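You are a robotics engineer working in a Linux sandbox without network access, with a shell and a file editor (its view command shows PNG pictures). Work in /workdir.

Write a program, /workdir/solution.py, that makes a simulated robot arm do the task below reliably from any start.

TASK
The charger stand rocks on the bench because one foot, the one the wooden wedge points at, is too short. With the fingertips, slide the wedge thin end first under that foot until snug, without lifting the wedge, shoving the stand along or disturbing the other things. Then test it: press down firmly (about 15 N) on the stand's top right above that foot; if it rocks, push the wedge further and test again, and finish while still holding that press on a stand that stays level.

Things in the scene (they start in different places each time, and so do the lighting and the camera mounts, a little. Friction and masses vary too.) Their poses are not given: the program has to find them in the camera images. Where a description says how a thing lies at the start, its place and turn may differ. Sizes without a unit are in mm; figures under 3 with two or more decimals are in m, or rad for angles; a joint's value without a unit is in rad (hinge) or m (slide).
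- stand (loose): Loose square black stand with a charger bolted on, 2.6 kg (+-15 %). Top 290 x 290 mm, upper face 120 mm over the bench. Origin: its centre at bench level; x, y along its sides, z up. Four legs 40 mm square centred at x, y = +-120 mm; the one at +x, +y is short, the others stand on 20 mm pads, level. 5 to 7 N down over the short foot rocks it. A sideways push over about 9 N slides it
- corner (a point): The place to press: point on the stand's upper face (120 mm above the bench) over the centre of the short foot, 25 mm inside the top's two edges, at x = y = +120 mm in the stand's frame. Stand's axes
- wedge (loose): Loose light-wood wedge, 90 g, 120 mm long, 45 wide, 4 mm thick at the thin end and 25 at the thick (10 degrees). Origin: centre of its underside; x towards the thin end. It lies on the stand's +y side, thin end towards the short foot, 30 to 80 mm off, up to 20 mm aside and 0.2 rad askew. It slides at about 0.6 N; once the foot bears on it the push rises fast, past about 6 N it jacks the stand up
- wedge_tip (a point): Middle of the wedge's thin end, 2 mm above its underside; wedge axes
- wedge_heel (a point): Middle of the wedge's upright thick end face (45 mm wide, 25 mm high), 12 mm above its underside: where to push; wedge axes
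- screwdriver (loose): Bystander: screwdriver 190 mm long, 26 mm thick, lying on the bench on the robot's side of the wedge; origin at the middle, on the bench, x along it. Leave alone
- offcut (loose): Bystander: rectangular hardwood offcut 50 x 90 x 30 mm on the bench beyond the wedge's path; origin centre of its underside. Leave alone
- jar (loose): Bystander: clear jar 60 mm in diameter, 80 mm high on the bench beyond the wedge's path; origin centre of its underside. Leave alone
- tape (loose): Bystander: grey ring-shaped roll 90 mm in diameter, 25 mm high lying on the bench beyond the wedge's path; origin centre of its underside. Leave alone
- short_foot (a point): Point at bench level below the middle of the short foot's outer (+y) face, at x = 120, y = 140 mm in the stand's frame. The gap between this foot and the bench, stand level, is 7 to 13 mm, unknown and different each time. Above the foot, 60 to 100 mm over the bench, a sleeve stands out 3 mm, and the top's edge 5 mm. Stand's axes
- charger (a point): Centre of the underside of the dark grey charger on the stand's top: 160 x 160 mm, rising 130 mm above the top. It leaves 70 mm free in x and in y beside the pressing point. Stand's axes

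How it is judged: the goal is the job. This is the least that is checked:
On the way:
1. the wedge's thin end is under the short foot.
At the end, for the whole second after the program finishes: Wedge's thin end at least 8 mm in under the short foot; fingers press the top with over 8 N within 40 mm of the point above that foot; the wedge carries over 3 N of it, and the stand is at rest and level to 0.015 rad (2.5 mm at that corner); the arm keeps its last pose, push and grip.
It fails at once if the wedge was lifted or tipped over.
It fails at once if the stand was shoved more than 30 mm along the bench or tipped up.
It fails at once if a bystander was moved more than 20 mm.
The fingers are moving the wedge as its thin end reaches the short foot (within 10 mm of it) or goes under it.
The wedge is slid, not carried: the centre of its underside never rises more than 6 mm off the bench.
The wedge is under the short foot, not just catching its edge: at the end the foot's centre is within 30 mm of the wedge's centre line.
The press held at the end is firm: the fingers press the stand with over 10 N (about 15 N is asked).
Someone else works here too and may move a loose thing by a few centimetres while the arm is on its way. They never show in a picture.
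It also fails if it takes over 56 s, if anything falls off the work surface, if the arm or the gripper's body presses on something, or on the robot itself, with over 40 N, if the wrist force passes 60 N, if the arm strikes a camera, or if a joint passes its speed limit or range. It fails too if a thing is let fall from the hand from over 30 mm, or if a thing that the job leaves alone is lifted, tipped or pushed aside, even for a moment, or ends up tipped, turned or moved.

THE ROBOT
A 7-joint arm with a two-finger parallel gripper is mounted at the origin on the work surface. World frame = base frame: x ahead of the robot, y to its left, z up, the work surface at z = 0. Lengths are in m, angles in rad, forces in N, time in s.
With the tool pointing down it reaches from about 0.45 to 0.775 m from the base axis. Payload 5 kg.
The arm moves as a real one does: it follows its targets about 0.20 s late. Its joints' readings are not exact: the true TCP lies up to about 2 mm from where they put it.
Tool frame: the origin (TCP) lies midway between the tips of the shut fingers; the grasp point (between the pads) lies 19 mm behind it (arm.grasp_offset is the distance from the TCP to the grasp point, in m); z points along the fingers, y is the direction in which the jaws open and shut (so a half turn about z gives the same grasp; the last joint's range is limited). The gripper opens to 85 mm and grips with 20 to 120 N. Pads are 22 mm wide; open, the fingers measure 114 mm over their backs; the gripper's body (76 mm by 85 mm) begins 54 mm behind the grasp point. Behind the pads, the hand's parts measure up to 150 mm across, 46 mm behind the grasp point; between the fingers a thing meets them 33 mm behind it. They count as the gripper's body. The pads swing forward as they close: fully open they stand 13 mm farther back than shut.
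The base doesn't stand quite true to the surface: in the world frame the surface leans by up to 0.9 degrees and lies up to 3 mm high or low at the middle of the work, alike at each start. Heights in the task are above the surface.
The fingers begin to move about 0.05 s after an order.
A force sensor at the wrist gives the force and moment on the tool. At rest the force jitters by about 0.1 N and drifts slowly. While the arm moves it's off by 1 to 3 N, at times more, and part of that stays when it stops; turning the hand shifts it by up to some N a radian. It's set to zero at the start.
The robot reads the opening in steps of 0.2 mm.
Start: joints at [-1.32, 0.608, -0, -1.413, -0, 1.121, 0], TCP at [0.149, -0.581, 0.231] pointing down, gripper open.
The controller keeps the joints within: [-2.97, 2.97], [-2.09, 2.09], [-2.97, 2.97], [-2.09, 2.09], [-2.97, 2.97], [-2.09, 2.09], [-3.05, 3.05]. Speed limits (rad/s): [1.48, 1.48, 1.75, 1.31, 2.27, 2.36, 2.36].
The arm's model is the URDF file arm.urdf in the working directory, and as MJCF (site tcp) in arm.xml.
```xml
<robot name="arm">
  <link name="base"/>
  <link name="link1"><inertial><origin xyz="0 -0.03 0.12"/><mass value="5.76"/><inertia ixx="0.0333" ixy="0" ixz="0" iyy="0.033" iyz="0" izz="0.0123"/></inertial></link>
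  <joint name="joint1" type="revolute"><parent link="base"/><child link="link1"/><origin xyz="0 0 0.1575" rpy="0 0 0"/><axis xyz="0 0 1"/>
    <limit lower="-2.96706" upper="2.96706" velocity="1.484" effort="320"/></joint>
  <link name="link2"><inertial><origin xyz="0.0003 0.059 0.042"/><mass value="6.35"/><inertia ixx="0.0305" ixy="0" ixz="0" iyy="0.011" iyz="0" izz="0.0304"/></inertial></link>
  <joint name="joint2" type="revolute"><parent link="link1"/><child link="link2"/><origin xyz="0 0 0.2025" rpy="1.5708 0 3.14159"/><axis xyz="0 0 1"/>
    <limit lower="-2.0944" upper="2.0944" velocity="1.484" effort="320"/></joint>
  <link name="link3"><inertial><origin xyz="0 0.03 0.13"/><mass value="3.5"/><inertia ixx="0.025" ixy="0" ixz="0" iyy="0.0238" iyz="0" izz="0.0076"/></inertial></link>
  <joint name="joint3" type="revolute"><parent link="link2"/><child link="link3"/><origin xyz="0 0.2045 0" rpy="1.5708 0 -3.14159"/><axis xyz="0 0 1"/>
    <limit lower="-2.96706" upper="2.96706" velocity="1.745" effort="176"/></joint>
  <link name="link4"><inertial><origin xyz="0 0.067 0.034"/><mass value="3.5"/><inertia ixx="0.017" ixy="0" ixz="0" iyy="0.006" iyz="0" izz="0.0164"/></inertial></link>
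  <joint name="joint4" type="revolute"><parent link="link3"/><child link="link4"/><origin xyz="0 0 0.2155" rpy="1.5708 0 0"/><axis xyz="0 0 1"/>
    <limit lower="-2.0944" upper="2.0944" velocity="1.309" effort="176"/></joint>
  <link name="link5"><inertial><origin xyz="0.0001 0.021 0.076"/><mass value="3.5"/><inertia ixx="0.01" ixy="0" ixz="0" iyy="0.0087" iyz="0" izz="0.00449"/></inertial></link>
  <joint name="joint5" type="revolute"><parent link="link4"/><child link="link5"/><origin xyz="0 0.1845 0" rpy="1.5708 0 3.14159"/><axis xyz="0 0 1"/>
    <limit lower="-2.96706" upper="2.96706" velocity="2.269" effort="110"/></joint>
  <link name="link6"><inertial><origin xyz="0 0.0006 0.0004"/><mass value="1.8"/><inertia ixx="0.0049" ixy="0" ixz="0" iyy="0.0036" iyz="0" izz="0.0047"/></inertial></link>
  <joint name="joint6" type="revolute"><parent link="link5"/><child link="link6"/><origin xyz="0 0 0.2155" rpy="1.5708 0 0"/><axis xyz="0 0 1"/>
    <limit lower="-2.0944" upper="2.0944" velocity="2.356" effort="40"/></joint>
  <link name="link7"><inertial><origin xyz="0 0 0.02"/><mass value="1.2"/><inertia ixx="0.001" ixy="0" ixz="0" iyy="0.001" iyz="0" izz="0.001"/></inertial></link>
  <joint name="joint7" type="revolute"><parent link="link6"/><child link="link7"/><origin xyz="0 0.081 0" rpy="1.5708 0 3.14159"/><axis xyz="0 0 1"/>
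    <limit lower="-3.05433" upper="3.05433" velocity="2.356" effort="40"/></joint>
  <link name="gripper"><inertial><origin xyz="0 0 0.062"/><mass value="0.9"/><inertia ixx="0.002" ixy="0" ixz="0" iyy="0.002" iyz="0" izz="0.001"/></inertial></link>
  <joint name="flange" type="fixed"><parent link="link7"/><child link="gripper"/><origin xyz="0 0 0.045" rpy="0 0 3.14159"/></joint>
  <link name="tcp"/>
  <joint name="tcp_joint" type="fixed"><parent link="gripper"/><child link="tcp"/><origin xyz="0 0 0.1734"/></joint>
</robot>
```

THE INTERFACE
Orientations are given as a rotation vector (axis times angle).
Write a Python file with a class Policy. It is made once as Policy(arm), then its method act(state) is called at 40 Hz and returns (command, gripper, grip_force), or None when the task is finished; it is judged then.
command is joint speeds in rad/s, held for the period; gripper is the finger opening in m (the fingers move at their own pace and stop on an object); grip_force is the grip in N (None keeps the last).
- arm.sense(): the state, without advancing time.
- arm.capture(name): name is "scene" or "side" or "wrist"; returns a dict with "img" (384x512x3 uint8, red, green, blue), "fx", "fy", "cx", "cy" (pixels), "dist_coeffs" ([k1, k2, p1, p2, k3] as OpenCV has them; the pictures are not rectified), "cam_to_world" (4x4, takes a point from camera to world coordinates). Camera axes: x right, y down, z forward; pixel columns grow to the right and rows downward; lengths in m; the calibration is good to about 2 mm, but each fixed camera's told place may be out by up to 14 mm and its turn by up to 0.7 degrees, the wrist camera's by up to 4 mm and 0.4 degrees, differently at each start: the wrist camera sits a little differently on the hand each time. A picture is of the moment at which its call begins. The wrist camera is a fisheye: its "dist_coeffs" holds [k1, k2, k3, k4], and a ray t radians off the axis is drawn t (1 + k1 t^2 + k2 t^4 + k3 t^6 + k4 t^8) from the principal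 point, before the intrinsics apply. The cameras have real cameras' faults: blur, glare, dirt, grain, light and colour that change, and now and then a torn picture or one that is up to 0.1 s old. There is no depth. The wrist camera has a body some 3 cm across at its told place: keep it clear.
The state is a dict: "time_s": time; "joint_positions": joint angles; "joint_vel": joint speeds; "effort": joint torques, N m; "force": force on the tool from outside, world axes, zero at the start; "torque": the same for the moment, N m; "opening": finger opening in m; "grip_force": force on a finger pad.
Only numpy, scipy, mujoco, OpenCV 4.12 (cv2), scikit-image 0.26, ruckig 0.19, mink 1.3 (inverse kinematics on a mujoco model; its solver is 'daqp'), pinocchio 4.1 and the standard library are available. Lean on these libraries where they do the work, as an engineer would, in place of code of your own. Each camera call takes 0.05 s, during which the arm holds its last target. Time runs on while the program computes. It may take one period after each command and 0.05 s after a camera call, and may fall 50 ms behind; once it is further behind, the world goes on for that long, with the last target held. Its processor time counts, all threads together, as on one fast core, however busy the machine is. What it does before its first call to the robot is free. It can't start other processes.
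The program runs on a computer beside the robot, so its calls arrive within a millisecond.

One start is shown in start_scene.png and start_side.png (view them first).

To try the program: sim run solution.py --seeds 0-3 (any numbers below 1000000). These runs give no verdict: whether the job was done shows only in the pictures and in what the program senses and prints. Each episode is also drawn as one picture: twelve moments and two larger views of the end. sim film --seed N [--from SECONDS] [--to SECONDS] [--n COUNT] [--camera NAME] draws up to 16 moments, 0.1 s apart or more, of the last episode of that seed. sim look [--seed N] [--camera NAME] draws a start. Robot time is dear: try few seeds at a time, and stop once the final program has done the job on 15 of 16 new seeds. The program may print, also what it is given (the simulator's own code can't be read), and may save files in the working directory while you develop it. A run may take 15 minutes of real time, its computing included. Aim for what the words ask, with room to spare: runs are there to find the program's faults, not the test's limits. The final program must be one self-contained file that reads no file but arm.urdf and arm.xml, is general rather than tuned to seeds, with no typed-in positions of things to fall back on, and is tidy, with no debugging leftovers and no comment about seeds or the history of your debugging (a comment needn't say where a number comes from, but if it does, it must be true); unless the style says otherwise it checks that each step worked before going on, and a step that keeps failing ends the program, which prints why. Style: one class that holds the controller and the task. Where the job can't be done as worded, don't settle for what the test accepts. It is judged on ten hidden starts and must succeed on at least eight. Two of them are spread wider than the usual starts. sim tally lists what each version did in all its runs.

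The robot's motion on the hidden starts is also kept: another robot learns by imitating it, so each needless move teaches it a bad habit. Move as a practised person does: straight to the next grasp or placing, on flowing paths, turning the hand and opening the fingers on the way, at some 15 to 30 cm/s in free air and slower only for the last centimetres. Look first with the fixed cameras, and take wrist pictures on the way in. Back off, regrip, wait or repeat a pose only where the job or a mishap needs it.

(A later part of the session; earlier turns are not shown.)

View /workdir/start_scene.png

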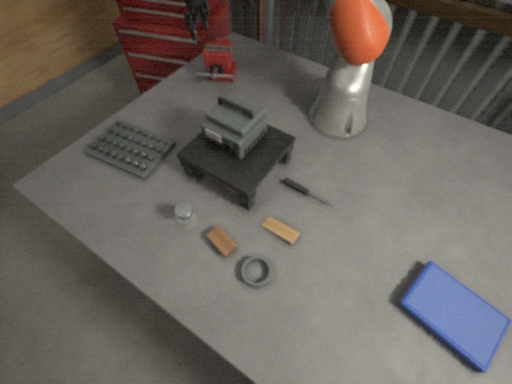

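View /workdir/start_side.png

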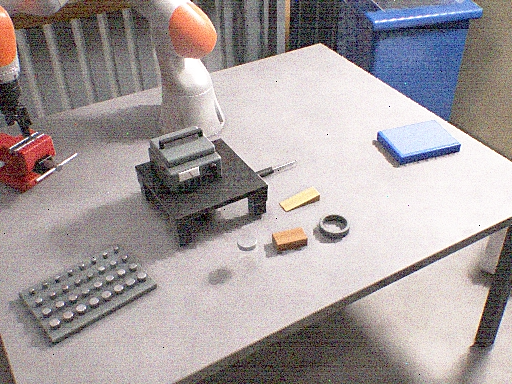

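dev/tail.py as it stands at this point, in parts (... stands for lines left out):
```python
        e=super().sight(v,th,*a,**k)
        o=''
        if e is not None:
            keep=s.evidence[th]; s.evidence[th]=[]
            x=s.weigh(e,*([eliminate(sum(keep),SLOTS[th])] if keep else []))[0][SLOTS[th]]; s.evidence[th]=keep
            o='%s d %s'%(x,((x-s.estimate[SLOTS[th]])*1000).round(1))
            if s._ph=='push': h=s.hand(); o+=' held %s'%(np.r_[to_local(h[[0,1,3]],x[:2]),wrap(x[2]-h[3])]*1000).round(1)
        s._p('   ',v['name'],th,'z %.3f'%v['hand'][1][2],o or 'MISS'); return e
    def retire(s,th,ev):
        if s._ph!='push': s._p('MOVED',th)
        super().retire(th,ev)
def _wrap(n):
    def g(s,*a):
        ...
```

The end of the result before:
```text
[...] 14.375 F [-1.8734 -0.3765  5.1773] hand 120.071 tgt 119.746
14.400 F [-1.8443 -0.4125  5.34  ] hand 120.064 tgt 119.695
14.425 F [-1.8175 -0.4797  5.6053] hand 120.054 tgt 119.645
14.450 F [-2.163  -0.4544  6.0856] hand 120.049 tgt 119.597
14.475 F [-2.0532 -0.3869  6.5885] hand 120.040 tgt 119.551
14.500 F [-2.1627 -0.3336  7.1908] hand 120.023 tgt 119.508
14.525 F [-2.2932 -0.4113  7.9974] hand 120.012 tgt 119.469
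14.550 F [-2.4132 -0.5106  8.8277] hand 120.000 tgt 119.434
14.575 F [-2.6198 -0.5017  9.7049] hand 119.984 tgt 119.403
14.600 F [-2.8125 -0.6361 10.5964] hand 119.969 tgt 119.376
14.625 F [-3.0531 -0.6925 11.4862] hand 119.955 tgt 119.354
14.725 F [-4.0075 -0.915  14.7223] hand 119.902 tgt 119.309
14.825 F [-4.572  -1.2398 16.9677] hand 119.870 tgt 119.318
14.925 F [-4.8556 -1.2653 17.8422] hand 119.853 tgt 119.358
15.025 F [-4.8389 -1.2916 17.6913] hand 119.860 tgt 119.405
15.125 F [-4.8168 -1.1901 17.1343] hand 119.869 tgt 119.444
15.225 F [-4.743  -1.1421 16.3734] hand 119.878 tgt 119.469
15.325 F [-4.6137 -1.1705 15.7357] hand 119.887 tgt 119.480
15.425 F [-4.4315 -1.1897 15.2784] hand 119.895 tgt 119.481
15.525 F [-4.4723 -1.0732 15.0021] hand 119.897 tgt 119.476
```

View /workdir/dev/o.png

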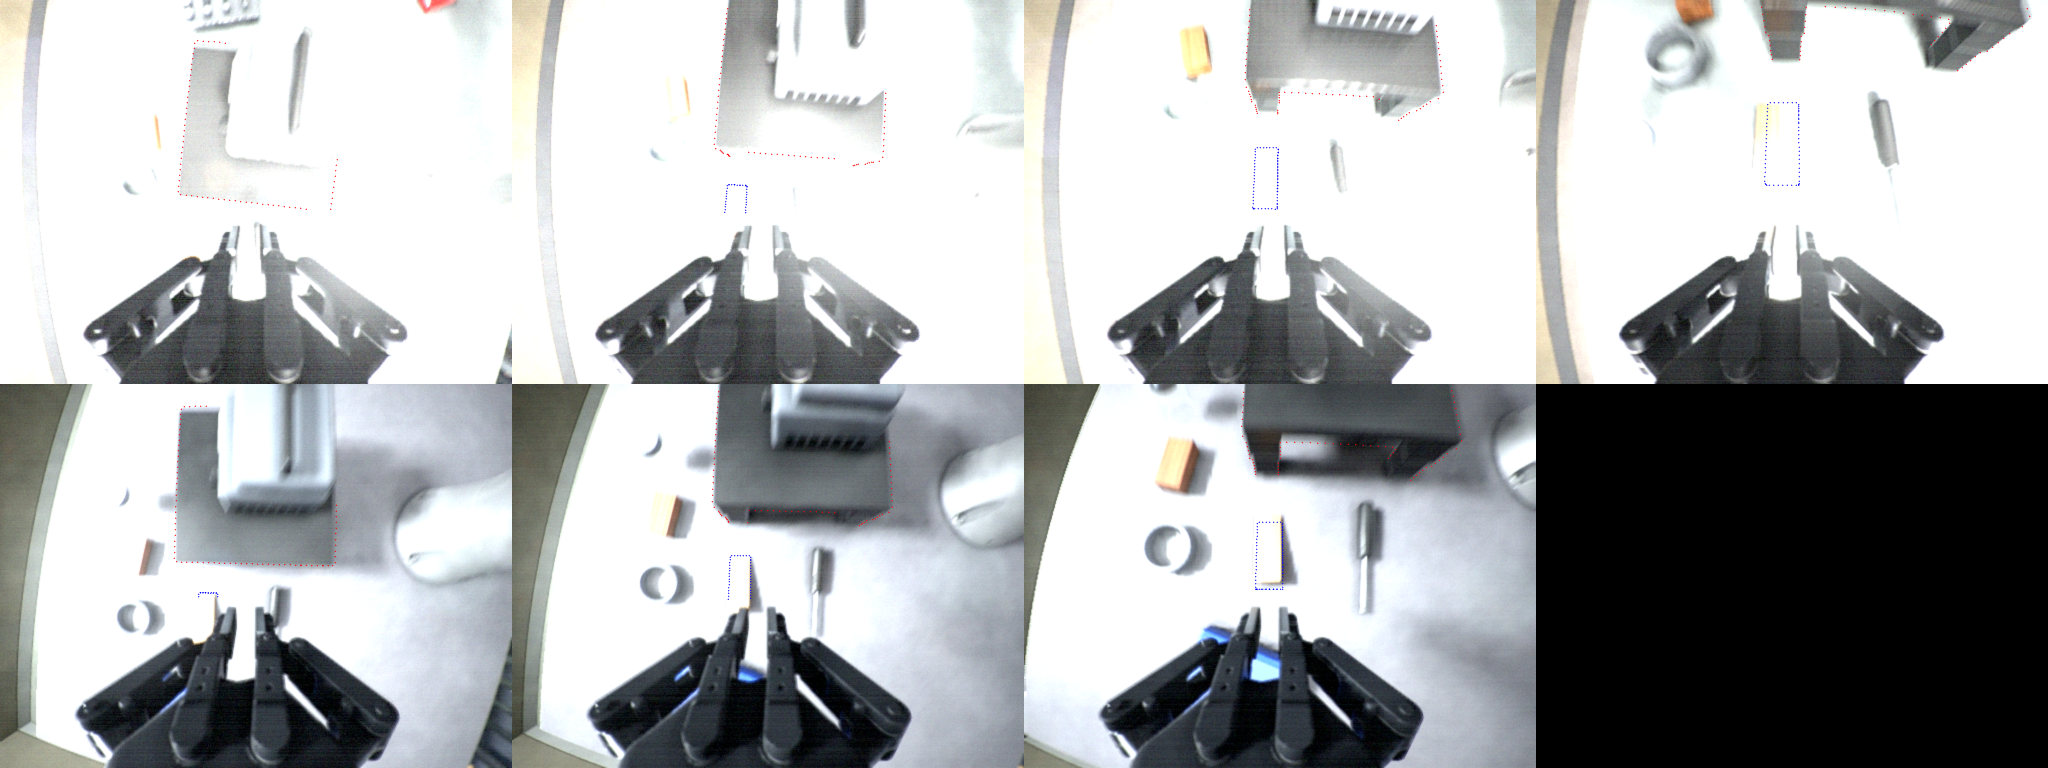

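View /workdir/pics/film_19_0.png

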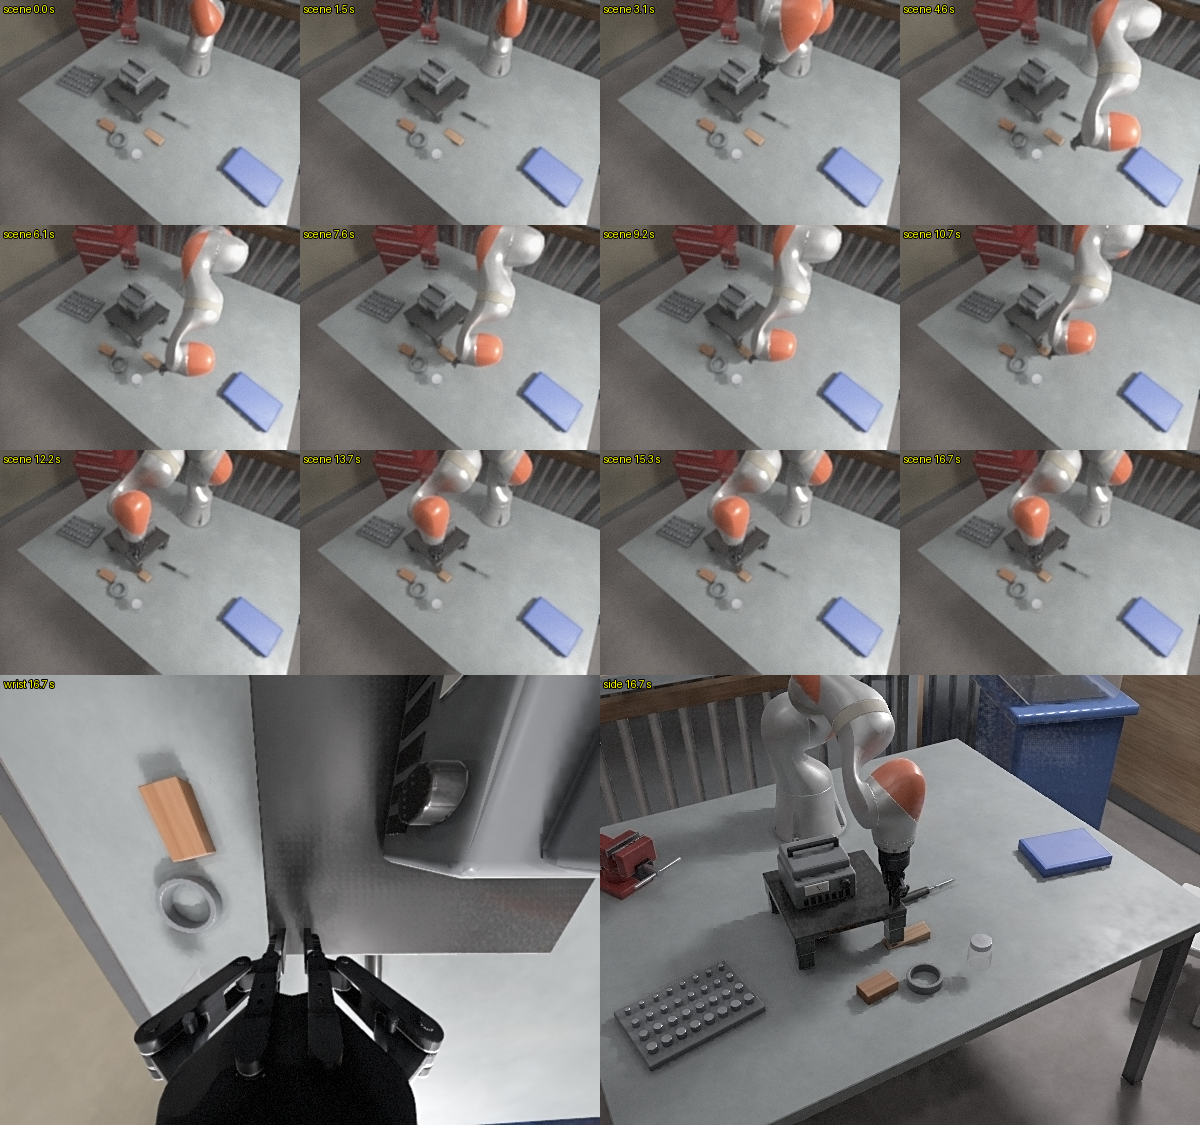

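```bash
cd /workdir && python - <<'E'
s=open('solution.py').read()
def rep(a,b):
    global s
    assert s.count(a)==1,a
    s=s.replace(a,b)
def between(a,b,new):
    global s
    i=s.index(a); j=s.index(b,i) if b else len(s)
    s=s[:i]+new+s[j:]
rep("(0.02, 0.012, 0.06)","(0.02, 0.010, 0.06)")
rep("edge_samples(legs, 0.008, (2,))])","edge_samples(legs, 0.008)])")
between("def edge_samples","def build_models",'''def edge_samples(solids, spacing):
    """Rows of (point, direction) along the solids' edges."""
    rows = []
    for solid, bit, i in product(solids, (1, 2, 4), range(8)):
        if not i & bit:
            edge = solid[i | bit] - solid[i]
            length = np.linalg.norm(edge)
            steps = int(length / spacing)
            rows += [np.r_[solid[i] + edge * (k + 0.5) / steps, edge / length] for k in range(steps)]
    return np.array(rows)


''')
rep('''    edges = {"stand": np.vstack([edge_samples(top, 0.01), edge_samples(legs, 0.008)]),
             "wedge": edge_samples([wedge], 0.006)}
''','''    leg_edges = edge_samples(legs, 0.008)
    leg_edges = leg_edges[(leg_edges[:, 5] > 0) | (leg_edges[:, 2] < 0.02)]     # upright or lowest
    edges = {"stand": np.vstack([edge_samples(top, 0.01), leg_edges]),
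             "wedge": edge_samples([wedge], 0.006)}
''')
rep('''    return float(trust.mean()), eliminate(evidence, SLOTS["age"])
''','''    evidence = eliminate(evidence, SLOTS["age"])
    evidence[-1, -1] -= combine([evidence], estimate)[1]
    return float(trust.mean()), evidence
''')
rep('''def wooden_pieces(view):''','''def discount_outliers(evidence, estimate):
    """The same list of evidence, each piece weighted by how well it agrees with the others."""
    weighted = evidence
    for _ in range(5):
        best = np.r_[combine(weighted, estimate)[0], 1]
        weighted = [piece / (1 + max(best @ piece @ best / MOVED_MISFIT, 0) ** 2) for piece in evidence]
    return weighted


def wooden_pieces(view):''')
between("    def sight(self","    def survey",'''    def sight(self, view, thing):
        """Evidence of where the thing is in this picture, or None if it does not show clearly."""
        shift = 0.03 if view["name"] == "wrist" else 0.07
        guess, score = search(view, self.estimate, thing, shift, {"stand": 0.12, "wedge": 0.4}[thing])
        share, evidence = fit(view, guess, thing)
        self.dbg = (guess, score, share)
        return evidence if min(score, share) > CLEAR_MATCH else None

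    def known(self, first="stand"):
        """All evidence, weighted, starting with that of the given thing's present place."""
        others = [pieces for thing, pieces in self.evidence.items() if thing != first]
        pieces = sum([*others, *self.retired.values()], self.evidence[first])
        return discount_outliers(pieces, self.estimate)

    def retire(self, thing, skip=0):
        """Forget where the thing was, but keep what all but its last sightings say of the cameras."""
        kept = self.known(thing)[:max(len(self.evidence[thing]) - skip, 0)]
        self.retired[thing] = [eliminate(sum(kept), SLOTS[thing])] if kept else []
        self.evidence[thing] = []

    def has_moved(self, thing, evidence):
        """Whether new evidence fits far better if the thing is no longer where it was."""
        known, own = self.known(thing), len(self.evidence[thing])
        if own == 0:
            return False
        misfit = combine([*known, evidence], self.estimate)[1]
        freed = eliminate(sum(known[:own]), SLOTS[thing])
        fresh, least = combine([freed, *known[own:], evidence], self.estimate)
        shift = np.linalg.norm((fresh - self.estimate)[SLOTS[thing]] * [1, 1, 0.08])
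        return misfit - least > MOVED_MISFIT and shift > MOVED_SHIFT

    def note(self, view, thing):
        """Update the estimate from a picture; return whether the thing showed in it."""
        evidence = self.sight(view, thing)
        if evidence is None:
            return False
        if view["name"] != "wrist" and self.has_moved(thing, evidence):
            self.retire(thing, skip=2)      # the last pictures may already show it moved
        self.evidence[thing].append(evidence)
        self.estimate = combine(self.known(), self.estimate)[0]
        return True

    def look(self, camera):
        """Take a picture and return the names of the things found in it."""
        view = self.capture(camera)
        too_close = camera == "wrist" and view["hand"][1][2] < 0.06
        return {thing for thing in (("wedge",) if too_close else ("stand", "wedge"))
                if self.note(view, thing)}

''')
rep('wedge = self.weigh(evidence)[0][SLOTS["wedge"]]','wedge = combine([*self.known(), evidence], self.estimate)[0][SLOTS["wedge"]]')
rep('self.retire("wedge", self.evidence["wedge"])','self.retire("wedge")')
rep('''        for pose in np.linspace(self.pose, self.hand(), 3)[1:]:
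            yield self.command(pose)
''','''        for _ in range(2):
            yield self.command(self.hand())
''')
rep("def follow(self, plan, top_speed, end_speed, watch):","def follow(self, plan, speeds, watch):")
rep('''        watch(length left, period)''','''        speeds maps lengths left to the speed there.
        watch(length left, period)''')
rep("place = np.interp(done + self.stride(min(top_speed, end_speed + 1.6 * left)), lengths, places)",
 "stride = self.stride(np.interp(left, list(speeds), list(speeds.values())))\n            place = np.interp(done + stride, lengths, places)")
rep("start, top_speed = self.pose, FREE_SPEED","start = self.pose")
rep('''        if not over_charger:
            top_speed /= 2
''','')
rep("on_way(past, clear), at(0.04, 0.22)]","on_way(past, clear), at(0.04, 0.27)]")
rep("left < 0.42 and","left < 0.3 and")
rep("arrived = yield from self.follow(plan, top_speed, end_speed, watch)","speeds = {0: end_speed, 0.04: 0.07, 0.12: 0.15, 0.3: 0.2, 0.45: FREE_SPEED}\n        arrived = yield from self.follow(plan, speeds, watch)")
rep("corner + 0.045 * up, corner + 0.02 * up, corner + 0.008 * up]","corner + 0.045 * up, corner + 0.028 * up, corner + 0.015 * up]")
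rep("self.follow(plan, 0.2, TOUCH_SPEED, watch)","self.follow(plan, {0: 0.04, 0.06: 0.18}, watch)")
between("    def press(self)","    def run(self)",'''    def press(self):
        """Press on the corner with a steady force; return how far it sank under the load."""
        top = bench_height(self.estimate, self.pose[:2]) + TOP_HEIGHT
        while True:
            zero = np.median(self.forces[-16:], axis=0)
            if self.force(1)[2] - zero[2] > TOUCH_FORCE:
                break
            if self.pose[2] < top - 0.015:
                raise Failure("the fingers did not meet the stand's top")
            stride = self.stride(TOUCH_SPEED + 4 * max(self.pose[2] - top - 0.006, 0))
            yield self.command(self.pose - [0, 0, stride, 0, 0])

        # The servo is a spring: a target kept a little below the hand gives a steady force.
        self.speed = 0.0
        lead = PRESS_FORCE / ARM_STIFFNESS
        touched, steady = self.hand()[2], 0
        for period in range(round(5 / DT)):
            height = self.hand()[2]
            excess = self.force() - zero - [0, 0, PRESS_FORCE]
            if excess[2] < 2 * TOUCH_FORCE - PRESS_FORCE:
                touched = height
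            steady = steady + 1 if abs(excess[2]) < 1.0 else 0
            if steady * DT > 0.5:
                return touched - height
            give = DT * PRESS_GAIN * excess * (period * DT > 0.25)
            lead = np.clip(lead - give[2], 0, 2.5 * PRESS_FORCE / ARM_STIFFNESS)
            yield self.command(np.r_[self.pose[:2] + 2 * give[:2], height - lead, self.pose[3:]])
        raise Failure("the press did not settle")

''')
rep("PRESS_GAIN = 0.0002 ","ARM_STIFFNESS = 36000.0         # N/m, downwards\nPRESS_GAIN = 0.00005")
rep("TOUCH_SPEED = 0.008","TOUCH_SPEED = 0.006")
rep("TOUCH_FORCE = 1.5","TOUCH_FORCE = 2.0")
rep("SNUG_FORCE = 2.5","SNUG_FORCE = 2.0")
rep("FEEL_SPEED = 0.018","FEEL_SPEED = 0.016")
rep("FEEL_DEPTH = 0.004","FEEL_DEPTH = 0.008")
rep("SLIDE_SPEED = 0.05","SLIDE_SPEED = 0.06")
open('solution.py','w').write(s)
t=open('dev/tail.py').read()
t=t.replace('''            keep=s.evidence[th]; s.evidence[th]=[]
            x=s.weigh(e,*([eliminate(sum(keep),SLOTS[th])] if keep else []))[0][SLOTS[th]]; s.evidence[th]=keep
''','''            k=s.known(th); n=len(s.evidence[th])
            x=combine([e,*k[n:]]+([eliminate(sum(k[:n]),SLOTS[th])] if n else []),s.estimate)[0][SLOTS[th]]
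''').replace("def retire(s,th,ev):","def retire(s,th,skip=0):").replace("super().retire(th,ev)","super().retire(th,skip)").replace("o or 'MISS'","'%.2f %.2f'%s.dbg[1:],o or 'MISS'")
open('dev/tail.py','w').write(t)
E
sh dev/go.sh 2-5; python dev/ev.py v 2 3 4 5; python dev/pl.py 2 3 4 5
```

View /workdir/dev/o.png

```text
seed 2: ran (17.45 s, 0.07 s of it while the program computed)
  peaks : {'wrist_N': 14.37, 'joint_speed': 0.57}
    Done: wedge 42 mm in, the corner gave 0.2 mm.
seed 3: ran (14.36 s, 0.06 s of it while the program computed)
  peaks : {'wrist_N': 14.89, 'joint_speed': 0.62}
    Done: wedge 18 mm in, the corner gave 0.2 mm.
seed 4: ran (15.14 s, 0.07 s of it while the program computed)
  peaks : {'wrist_N': 15.34, 'joint_speed': 0.6}
    Done: wedge 35 mm in, the corner gave 0.2 mm.
seed 5: ran (16.02 s)
  peaks : {'wrist_N': 14.5, 'joint_speed': 0.52}
    Done: wedge 15 mm in, the corner gave 0.2 mm.
seed 2 drawn, picture: /workdir/pics/film_23_2.png
seed 3 drawn, picture: /workdir/pics/film_23_3.png
seed 4 drawn, picture: /workdir/pics/film_23_4.png
seed 5 drawn, picture: /workdir/pics/film_23_5.png
4 run
seed 2
   0.00     scene stand z 0.231 0.69 0.66 [ 0.5128 -0.138  -0.0918] d [-8.8 -9.9 11.9]
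   0.00     scene wedge z 0.231 1.00 0.89 [ 0.6615  0.0906 -1.7399] d [ -9.5 -10.5 -25.4]
   0.00     side stand z 0.231 0.67 0.58 [ 0.513  -0.1228 -0.0842] d [ 0.3 15.3  7.5]
   0.00     side wedge z 0.231 0.99 0.91 [ 0.6638  0.095  -1.7356] d [ 2.4 -1.   2.6]
   3.77     wrist stand z 0.275 0.69 0.65 [ 0.5201 -0.1429 -0.0906] d [ 7.5 -9.9 -3.4]
   3.77     wrist wedge z 0.275 0.00 0.00 MISS
   4.03     scene stand z 0.246 0.75 0.71 [ 0.519  -0.1403 -0.0913] d [-0.8 -0.1 -4.7]
   4.03     scene wedge z 0.246 1.00 0.90 [ 0.6682  0.0888 -1.7372] d [-0.2  0.4 -2.4]
   4.28     wrist stand z 0.214 0.89 0.88 [ 0.5191 -0.1419 -0.0933] d [-0.5 -1.4 -5.5]
   4.28     wrist wedge z 0.214 0.00 0.00 MISS
   4.53     side stand z 0.180 0.77 0.62 [ 0.5181 -0.1408 -0.0801] d [-1.3  0.8  9.3]
   4.53     side wedge z 0.180 0.98 0.90 [ 0.6692  0.087  -1.7278] d [ 0.8 -0.9  7.9]
   4.78     wrist stand z 0.148 0.74 0.72 [ 0.5194 -0.1409 -0.0934] d [-0.   0.3 -6.3]
   4.78     wrist wedge z 0.148 0.12 0.17 MISS
   5.03     scene stand z 0.117 0.69 0.67 [ 0.5195 -0.141  -0.0888] d [-0.4 -0.1 -0.5]
   5.03     scene wedge z 0.117 1.00 0.93 [ 0.6689  0.088  -1.729 ] d [-0.3  0.   5.7]
   5.28     wrist stand z 0.088 0.83 0.75 [ 0.5206 -0.1398 -0.0876] d [0.8 1.2 0.9]
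   5.28     wrist wedge z 0.088 0.64 0.55 [ 0.671   0.0893 -1.7739] d [  1.6   0.9 -40.2]
   5.53     side stand z 0.065 0.78 0.63 [ 0.5195 -0.1399 -0.0807] d [-0.8  0.5  8. ]
   5.53     side wedge z 0.065 1.00 0.83 [ 0.6697  0.0889 -1.7324] d [-0.5  0.2 13.2]
   5.78     wrist wedge z 0.046 0.77 0.67 [ 0.6705  0.0895 -1.7648] d [  0.4   0.8 -20.4]
   6.03     scene stand z 0.031 0.70 0.66 [ 0.5204 -0.1401 -0.088 ] d [-0.1 -0.  -0.9]
   6.03     scene wedge z 0.031 1.00 0.94 [ 0.6706  0.0892 -1.7383] d [ 0.3  0.1 13.6]
   6.28     wrist wedge z 0.018 1.00 0.95 [ 0.6702  0.0885 -1.7513] d [-0.1 -0.6 -0.6]
   6.53     side stand z 0.012 0.78 0.63 [ 0.5198 -0.14   -0.0824] d [-0.6  0.2  5. ]
   6.53     side wedge z 0.012 1.00 0.88 [ 0.6701  0.0896 -1.7439] d [-0.1  0.6  6.8]
   6.60 reach_heel -> True depth,miss [-41.7   1.9] skew -0.093 hand [ 0.6852  0.171   0.0116 -1.75    0.4001] bench [-0.0012  0.0054 -0.002 ]
   6.78     wrist wedge z 0.011 1.00 0.96 [ 0.6701  0.0884 -1.7517] d [-0.2 -0.7 -1.3] held [75.9 -0.1 -1.4]
   7.03     scene wedge z 0.011 1.00 0.97 [ 0.6701  0.0874 -1.7199] d [ 1.7  5.1 20.9] held [64.8  0.8 20.2]
   7.28     wrist wedge z 0.011 0.99 0.95 [ 0.667   0.076  -1.7269] d [  1.4   5.3 -13.3] held [64.7  0.9 -3.5]
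   10.35 push -> 0.042478928653400055 depth,miss [42.5  0.4] skew -0.029 hand [ 0.6628  0.0752  0.0112 -1.6899  0.3995] bench [-0.0012  0.0054 -0.002 ]
   10.45     scene stand z 0.011 0.58 0.53 [ 0.5198 -0.1401 -0.0865] d [-0.6  0.1  0.3]
   10.45     scene wedge z 0.011 0.98 0.92 [ 0.6565  0.008  -1.6193] d [ 1.4  1.9 67.5]
   10.80     side stand z 0.027 0.80 0.62 [ 0.5199 -0.14   -0.0812] d [-0.5  0.2  5.7]
   10.80     side wedge z 0.027 0.94 0.70 [ 0.6571  0.009  -1.6343] d [  0.6   1.  -15.6]
   11.45     scene stand z 0.124 0.59 0.62 [ 0.5199 -0.1395 -0.0871] d [-0.5  0.8 -0.8]
   11.45     scene wedge z 0.124 0.99 0.91 [ 0.6556  0.0118 -1.6252] d [-1.3  2.8  4.7]
   12.40 reach_corner -> True depth,miss [38.3  3.9] skew 0.032 hand [ 0.6505 -0.0293  0.1431 -1.6577  0.0037] bench [-0.0011  0.0054 -0.0025]
   16.15 press -> 0.00017525097771628473 depth,miss [38.3  3.9] skew 0.032 hand [ 0.6502 -0.0309  0.1221 -1.6571 -0.0001] bench [-0.0011  0.0054 -0.0025]
seed 3
   0.00     scene stand z 0.231 0.77 0.66 [ 0.4702 -0.1493  0.0721] d [-8.6 -8.1  5.1]
   0.00     scene wedge z 0.231 0.99 0.85 [ 0.569   0.1168 -1.3895] d [-11.3  -5.5 -45.8]
   0.00     side stand z 0.231 0.68 0.51 [ 0.468  -0.1345  0.0499] d [ -2.   14.8 -22.4]
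   0.00     side wedge z 0.231 1.00 0.78 [ 0.5683  0.1171 -1.4057] d [  1.   -4.  -10.8]
   3.56     wrist stand z 0.278 0.92 0.80 [ 0.4763 -0.1491  0.0697] d [10.2 -7.7  7.6]
   3.56     wrist wedge z 0.278 0.28 0.33 MISS
   3.81     scene stand z 0.251 0.78 0.67 [ 0.474  -0.1485  0.0684] d [-0.6 -1.   4.3]
   3.81     scene wedge z 0.251 1.00 0.85 [ 0.5743  0.1174 -1.3986] d [ 0.1  0.6 -5.4]
   4.06     wrist stand z 0.220 0.99 0.79 [ 0.476  -0.1455  0.0734] d [1.6 2.1 7.8]
   4.06     wrist wedge z 0.220 0.79 0.84 [ 0.5705  0.1118 -1.3706] d [-4.2 -6.7 24.3]
   4.31     side stand z 0.187 0.56 0.51 [ 0.4735 -0.1469  0.0658] d [-1.   1.2 -0. ]
   4.31     side wedge z 0.187 1.00 0.80 [ 0.5734  0.1149 -1.3964] d [  0.6  -1.5 -13.4]
   4.56     wrist stand z 0.154 0.78 0.60 [ 0.4733 -0.1476  0.0432] d [ -0.9   0.2 -23.2]
   4.56     wrist wedge z 0.154 0.86 0.81 [ 0.5722  0.1122 -1.3701] d [-1.3 -4.9 14.7]
   4.81     scene stand z 0.123 0.65 0.56 [ 0.4736 -0.1496  0.0668] d [-1.1 -1.2  4.2]
   4.81     scene wedge z 0.123 1.00 0.86 [ 0.5733  0.1161 -1.3963] d [  0.6   1.1 -18.1]
   5.06     wrist stand z 0.093 0.95 0.63 [ 0.4771 -0.1417  0.0887] d [ 2.5  6.9 25.5]
   5.06     wrist wedge z 0.093 0.99 0.66 [ 0.5746  0.1151 -1.3833] d [ 1.9 -0.9 -3. ]
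   5.31     side stand z 0.069 0.62 0.48 [ 0.4775 -0.1484  0.0524] d [  2.2  -0.9 -10.6]
   5.31     side wedge z 0.069 1.00 0.84 [ 0.5747  0.1151 -1.405 ] d [  0.6  -0.7 -23.5]
   5.56     wrist wedge z 0.049 1.00 0.76 [ 0.5751  0.1166 -1.3969] d [  1.1   0.7 -13.9]
   5.81     scene stand z 0.033 0.67 0.56 [ 0.4752 -0.1483  0.0607] d [-0.6 -1.2 -1.4]
   5.81     scene wedge z 0.033 0.99 0.88 [ 0.5751  0.117  -1.3995] d [  0.2   0.5 -12.2]
   6.06     wrist wedge z 0.019 1.00 0.91 [ 0.5751  0.1177 -1.3996] d [  0.3   1.2 -11.6]
   6.31     side stand z 0.012 0.54 0.50 [ 0.4776 -0.1474  0.0563] d [ 1.8 -0.4 -6.1]
   6.31     side wedge z 0.012 1.00 0.78 [ 0.5755  0.1158 -1.407 ] d [  0.4  -1.2 -15.7]
   6.43 reach_heel -> True depth,miss [-57.6  11.4] skew 0.117 hand [ 0.5597  0.1988  0.0105 -1.3883  0.4001] bench [-0.0013  0.0019 -0.0046]
   6.61     wrist wedge z 0.010 1.00 0.93 [ 0.5745  0.117  -1.4002] d [-0.5  0.  -8.5] held [ 75.1  -0.3 -10.7]
   6.86     scene wedge z 0.010 1.00 0.83 [ 0.5765  0.1106 -1.3867] d [ 0.4  0.5 20.3] held [69.7  0.4 14. ]
   7.11     wrist wedge z 0.010 1.00 0.90 [ 0.5784  0.0991 -1.4181] d [ 0.   0.9 -2.1] held [69.3  0.3  1.8]
   7.36     side wedge z 0.010 1.00 0.86 [ 0.5802  0.087  -1.451 ] d [ -0.    0.7 -12.8] held [ 69.5   0.3 -10. ]
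   8.98 push -> 0.018405543281198852 depth,miss [18.4  1.7] skew 0.024 hand [ 0.5782  0.1111  0.0104 -1.4815  0.3995] bench [-0.0013  0.0019 -0.0046]
   9.08     scene stand z 0.010 0.68 0.67 [ 0.4738 -0.1476  0.0662] d [-2.  -0.8  4.3]
   9.08     scene wedge z 0.010 1.00 0.86 [ 0.5847  0.0403 -1.4519] d [ 0.1 -1.5 33.3]
   9.43     side stand z 0.026 0.57 0.52 [ 0.4728 -0.1463  0.0617] d [-1.9  0.5 -1.1]
   9.43     side wedge z 0.026 1.00 0.73 [ 0.5848  0.0401 -1.4689] d [  0.2  -0.2 -17. ]
   10.08     scene stand z 0.122 0.71 0.64 [ 0.4742 -0.1463  0.0619] d [-0.5  0.5 -0.7]
   10.08     scene wedge z 0.122 0.99 0.88 [ 0.5838  0.0423 -1.437 ] d [-0.9  2.1 23.3]
   11.13 reach_corner -> True depth,miss [19.2  4.8] skew 0.057 hand [ 0.5868 -0.0173  0.1436 -1.5079  0.0037] bench [-0.001   0.003  -0.0043]
   13.06 press -> 0.000191266775794674 depth,miss [19.2  4.8] skew 0.057 hand [ 0.5869 -0.0195  0.1219 -1.5079  0.    ] bench [-0.001   0.003  -0.0043]
seed 4
   0.00     scene stand z 0.231 0.80 0.76 [ 0.4304 -0.2185 -0.0885] d [  0.6   2.1 -16.6]
   0.00     scene wedge z 0.231 1.00 0.78 [ 0.5688  0.0439 -1.4919] d [ -1.5  -3.7 -49.2]
   0.00     side stand z 0.231 0.66 0.62 [ 0.4102 -0.2088 -0.0778] d [-19.9   9.8  10.6]
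   0.00     side wedge z 0.231 1.00 0.78 [ 0.5612  0.046  -1.4995] d [ 0.3 -2.8 -8.7]
   3.37     wrist stand z 0.279 0.93 0.90 [ 0.4411 -0.2222 -0.0746] d [19.4 -9.9  9.3]
   3.37     wrist wedge z 0.279 0.94 0.91 [ 0.5767  0.0434 -1.4839] d [1.9 2.6 5.7]
   3.62     scene stand z 0.252 0.81 0.76 [ 0.4375 -0.2205 -0.0856] d [-0.7 -0.4 -4.5]
   3.62     scene wedge z 0.252 1.00 0.79 [ 0.5754  0.0424 -1.4893] d [-0.   1.  -2.2]
   3.87     wrist stand z 0.221 1.00 0.85 [ 0.4399 -0.2184 -0.0899] d [ 1.8  1.8 -7.8]
   3.87     wrist wedge z 0.221 0.86 0.75 [ 0.5784  0.0423 -1.4885] d [ 1.8 -0.6 -0.9]
   4.12     side stand z 0.188 0.67 0.63 [ 0.4377 -0.2187 -0.078 ] d [-1.7  0.7  6.9]
   4.12     side wedge z 0.188 1.00 0.81 [ 0.5774  0.0416 -1.5027] d [  0.3  -0.8 -13.8]
   4.37     wrist stand z 0.155 0.88 0.70 [ 0.4404 -0.2185 -0.0975] d [  1.2   0.6 -14.6]
   4.37     wrist wedge z 0.155 0.92 0.76 [ 0.5777  0.0393 -1.4965] d [-0.7 -3.5 -6. ]
   4.62     scene stand z 0.123 0.71 0.67 [ 0.4397 -0.22   -0.0871] d [-0.9 -0.6 -1.5]
   4.62     scene wedge z 0.123 1.00 0.79 [ 0.5783  0.0426 -1.4929] d [ 0.   1.1 -0.8]
   4.87     wrist stand z 0.094 0.71 0.48 [ 0.4397 -0.2163 -0.0119] d [-0.7  3.3 74. ]
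   4.87     wrist wedge z 0.094 0.96 0.84 [ 0.5788  0.0391 -1.4898] d [ 0.7 -2.6  2.3]
   5.12     side stand z 0.070 0.67 0.59 [ 0.4391 -0.2203 -0.0822] d [-1.5  0.1  4.3]
   5.12     side wedge z 0.070 1.00 0.83 [ 0.5791  0.0399 -1.5051] d [  0.4  -0.7 -14. ]
   5.37     wrist wedge z 0.050 1.00 0.87 [ 0.5795  0.041  -1.503 ] d [  0.9   0.5 -11.3]
   5.62     scene stand z 0.034 0.72 0.67 [ 0.4407 -0.2207 -0.0854] d [-0.5 -0.4  0.2]
   5.62     scene wedge z 0.034 1.00 0.82 [ 0.5795  0.0416 -1.4966] d [ 0.1  0.8 -2.6]
   5.87     wrist wedge z 0.020 1.00 0.93 [ 0.5796  0.0433 -1.5021] d [ 0.2  2.5 -8.1]
   6.12     side stand z 0.012 0.63 0.59 [ 0.4401 -0.2198 -0.0821] d [-1.3 -0.   3.3]
   6.12     side wedge z 0.012 1.00 0.83 [ 0.5802  0.0409 -1.5169] d [  0.7  -0.8 -21.6]
   6.24 reach_heel -> True depth,miss [-73.   19.8] skew 0.160 hand [ 0.573   0.1244  0.0107 -1.4942  0.4001] bench [-0.0019  0.0033 -0.0057]
   6.42     wrist wedge z 0.010 1.00 0.97 [ 0.5791  0.0432 -1.503 ] d [-0.4  1.5 -7.1] held [73.4 -0.2 -8.2]
   6.67     scene wedge z 0.010 1.00 0.86 [ 0.5802  0.0341 -1.4862] d [ 0.5 -0.5 25.7] held [70.6  0.4 21.1]
   6.92     wrist wedge z 0.010 1.00 0.98 [ 0.5807  0.0228 -1.5234] d [ 0.4  0.3 -2.3] held [69.9  0.6  5.9]
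   7.17     side wedge z 0.010 1.00 0.84 [ 0.5826  0.0073 -1.5664] d [  2.2  -3.2 -19.6] held [ 73.4   2.5 -12.5]
   7.42     wrist wedge z 0.010 1.00 0.98 [ 0.5803 -0.0014 -1.5721] d [-0.8  0.1  8.4] held [70.1  0.6  5.7]
   7.67     scene wedge z 0.010 0.99 0.90 [ 0.579  -0.0141 -1.5537] d [-1.  -0.6 42.7] held [70.7  0.  44.3]
   10.19 push -> 0.03521939924355278 depth,miss [35.2  2.5] skew 0.041 hand [ 0.5797  0.0035  0.0106 -1.6377  0.3994] bench [-0.0019  0.0033 -0.0057]
   10.29     scene stand z 0.011 0.51 0.53 [ 0.4393 -0.2205 -0.0798] d [-2.  -0.7  4.9]
   10.29     scene wedge z 0.011 0.97 0.96 [ 0.5752 -0.0705 -1.5316] d [-0.3 -4.6 83.4]
   10.64     side stand z 0.026 0.67 0.63 [ 0.4403 -0.2191 -0.0767] d [-0.4  0.3  7.2]
   10.64     side wedge z 0.026 0.95 0.67 [ 0.578  -0.0706 -1.6244] d [  2.9  -0.3 -93.6]
   11.29     scene stand z 0.123 0.71 0.69 [ 0.4395 -0.2198 -0.0757] d [-1.2 -0.3  7.4]
   11.29     scene wedge z 0.123 0.99 0.77 [ 0.5755 -0.0682 -1.5781] d [-1.4  2.  21.3]
   12.27 reach_corner -> True depth,miss [38.8  5.5] skew 0.064 hand [ 0.5704 -0.1079  0.1432 -1.6537  0.0038] bench [-0.0016  0.0039 -0.0054]
   13.84 press -> 0.0001656094537718089 depth,miss [38.8  5.5] skew 0.064 hand [ 0.5703 -0.1098  0.1229 -1.6535  0.    ] bench [-0.0016  0.0039 -0.0054]
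seed 5
   0.00     scene stand z 0.231 0.96 0.83 [ 0.5556 -0.219  -0.0252] d [ -0.3   0.3 -12.4]
   0.00     scene wedge z 0.231 1.00 0.94 [ 0.6782  0.0315 -1.7682] d [ -3.7  -3.7 -24.6]
   0.00     side stand z 0.231 0.51 0.49 [ 0.5373 -0.2055 -0.0321] d [-18.2  13.7  -6.9]
   0.00     side wedge z 0.231 0.66 0.73 [ 0.6693  0.032  -1.7771] d [-1.5 -4.3 -5.1]
   3.50     wrist stand z 0.279 0.93 0.87 [ 0.5545 -0.2159 -0.0231] d [ 6.8 -3.7  5.3]
   3.50     wrist wedge z 0.279 0.88 0.65 [ 0.6688  0.031  -1.7209] d [-6.5 -2.1 49.2]
   3.75     scene stand z 0.252 0.97 0.80 [ 0.5524 -0.2155 -0.0255] d [-0.5 -0.3 -1.3]
   3.75     scene wedge z 0.252 1.00 0.91 [ 0.674   0.0348 -1.767 ] d [ 0.7  0.7 -8.7]
   4.00     wrist stand z 0.222 0.95 0.71 [ 0.5538 -0.2147 -0.0287] d [ 1.1  0.6 -4.6]
   4.00     wrist wedge z 0.222 0.70 0.56 [ 0.6707  0.0288 -1.7679] d [-3.8 -6.1 -5.7]
   4.25     side stand z 0.189 0.53 0.50 [ 0.5528 -0.215  -0.0274] d [-0.4  0.7 -1.7]
   4.25     side wedge z 0.189 0.72 0.80 [ 0.6732  0.0324 -1.7763] d [ -0.2  -1.1 -10.8]
   4.50     wrist stand z 0.156 0.87 0.68 [ 0.5553 -0.211  -0.0165] d [2.3 4.5 9.5]
   4.50     wrist wedge z 0.156 0.83 0.51 [ 0.6705  0.0295 -1.7101] d [-3.8 -5.2 56.6]
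   4.75     scene stand z 0.125 0.92 0.79 [ 0.5527 -0.2161 -0.0234] d [-0.2 -0.8  3.8]
   4.75     scene wedge z 0.125 1.00 0.94 [ 0.6734  0.0348 -1.7507] d [0.4 1.8 4.8]
   5.00     wrist stand z 0.095 0.67 0.45 [ 0.562  -0.2036  0.0535] d [ 9.1 11.8 80. ]
   5.00     wrist wedge z 0.095 0.94 0.61 [ 0.6752  0.0315 -1.7639] d [ 2.6 -1.9 -9.5]
   5.25     side stand z 0.071 0.51 0.48 [ 0.5536 -0.2156 -0.0278] d [-0.1  0.1 -0.4]
   5.25     side wedge z 0.071 0.89 0.83 [ 0.6741  0.0323 -1.7732] d [ -0.7  -0.1 -11.8]
   5.50     wrist wedge z 0.051 0.99 0.70 [ 0.6773  0.0332 -1.7809] d [  2.4   0.8 -18.8]
   5.75     scene stand z 0.034 0.82 0.76 [ 0.5546 -0.2161 -0.0278] d [-0.3 -0.6 -0. ]
   5.75     scene wedge z 0.034 1.00 0.94 [ 0.677   0.0343 -1.7655] d [0.4 1.9 3.3]
   6.00     wrist wedge z 0.021 0.96 0.52 [ 0.6688  0.0351 -1.7679] d [-7.8  2.5  0.5]
   6.25     side stand z 0.013 0.50 0.47 [ 0.5548 -0.2156 -0.029 ] d [ 0.   0.1 -1.2]
   6.25     side wedge z 0.013 0.85 0.73 [ 0.6762  0.0327 -1.7645] d [-0.3  0.2  3.8]
   6.38 reach_heel -> True depth,miss [-52.3  27.3] skew -0.169 hand [ 0.6928  0.1149  0.0118 -1.7677  0.4001] bench [-0.0008  0.0002 -0.0027]
   6.55     wrist wedge z 0.011 0.97 0.38 MISS
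   6.80     scene wedge z 0.011 1.00 0.95 [ 0.6745  0.0256 -1.7424] d [-1.7 -0.1  6.8] held [70.5 -1.7  6.6]
   7.05     wrist wedge z 0.011 0.95 0.66 [ 0.6748  0.012  -1.7325] d [ -0.3  -1.6 -19.8] held [ 71.8  -0.9 -16.6]
   7.30     side wedge z 0.011 0.94 0.82 [ 0.6739 -0.0016 -1.6841] d [-1.5 -3.1  5.9] held [73.4 -2.  -0.7]
   8.60 push -> 0.014869892228485606 depth,miss [14.9  5.9] skew -0.035 hand [ 0.6818  0.0354  0.0114 -1.6298  0.3995] bench [-0.0008  0.0002 -0.0027]
   8.70     scene stand z 0.011 0.75 0.63 [ 0.5531 -0.2145 -0.0253] d [-1.6  1.2  2.7]
   8.70     scene wedge z 0.011 1.00 0.96 [ 0.6774 -0.0156 -1.6588] d [  1.2  18.3 -25.1]
   9.05     side stand z 0.027 0.52 0.51 [ 0.5529 -0.2139 -0.0274] d [-0.3  0.2 -0.7]
   9.05     side wedge z 0.027 0.86 0.82 [ 0.677  -0.0367 -1.5916] d [ -0.3 -21.2  67.4]
   9.70     scene stand z 0.123 0.95 0.82 [ 0.5532 -0.213  -0.0278] d [ 0.   1.  -0.9]
   9.70     scene wedge z 0.123 0.99 0.91 [ 0.6753 -0.036  -1.6138] d [-0.9  0.5  6.5]
   10.75 reach_corner -> True depth,miss [19.   3.2] skew -0.018 hand [ 0.6765 -0.0949  0.1447 -1.5982  0.004 ] bench [-0.0006  0.001  -0.0024]
   14.72 press -> 0.00019755491645082057 depth,miss [19.   3.2] skew -0.018 hand [ 0.6763 -0.0972  0.1229 -1.5976  0.0001] bench [-0.0006  0.001  -0.0024]
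```

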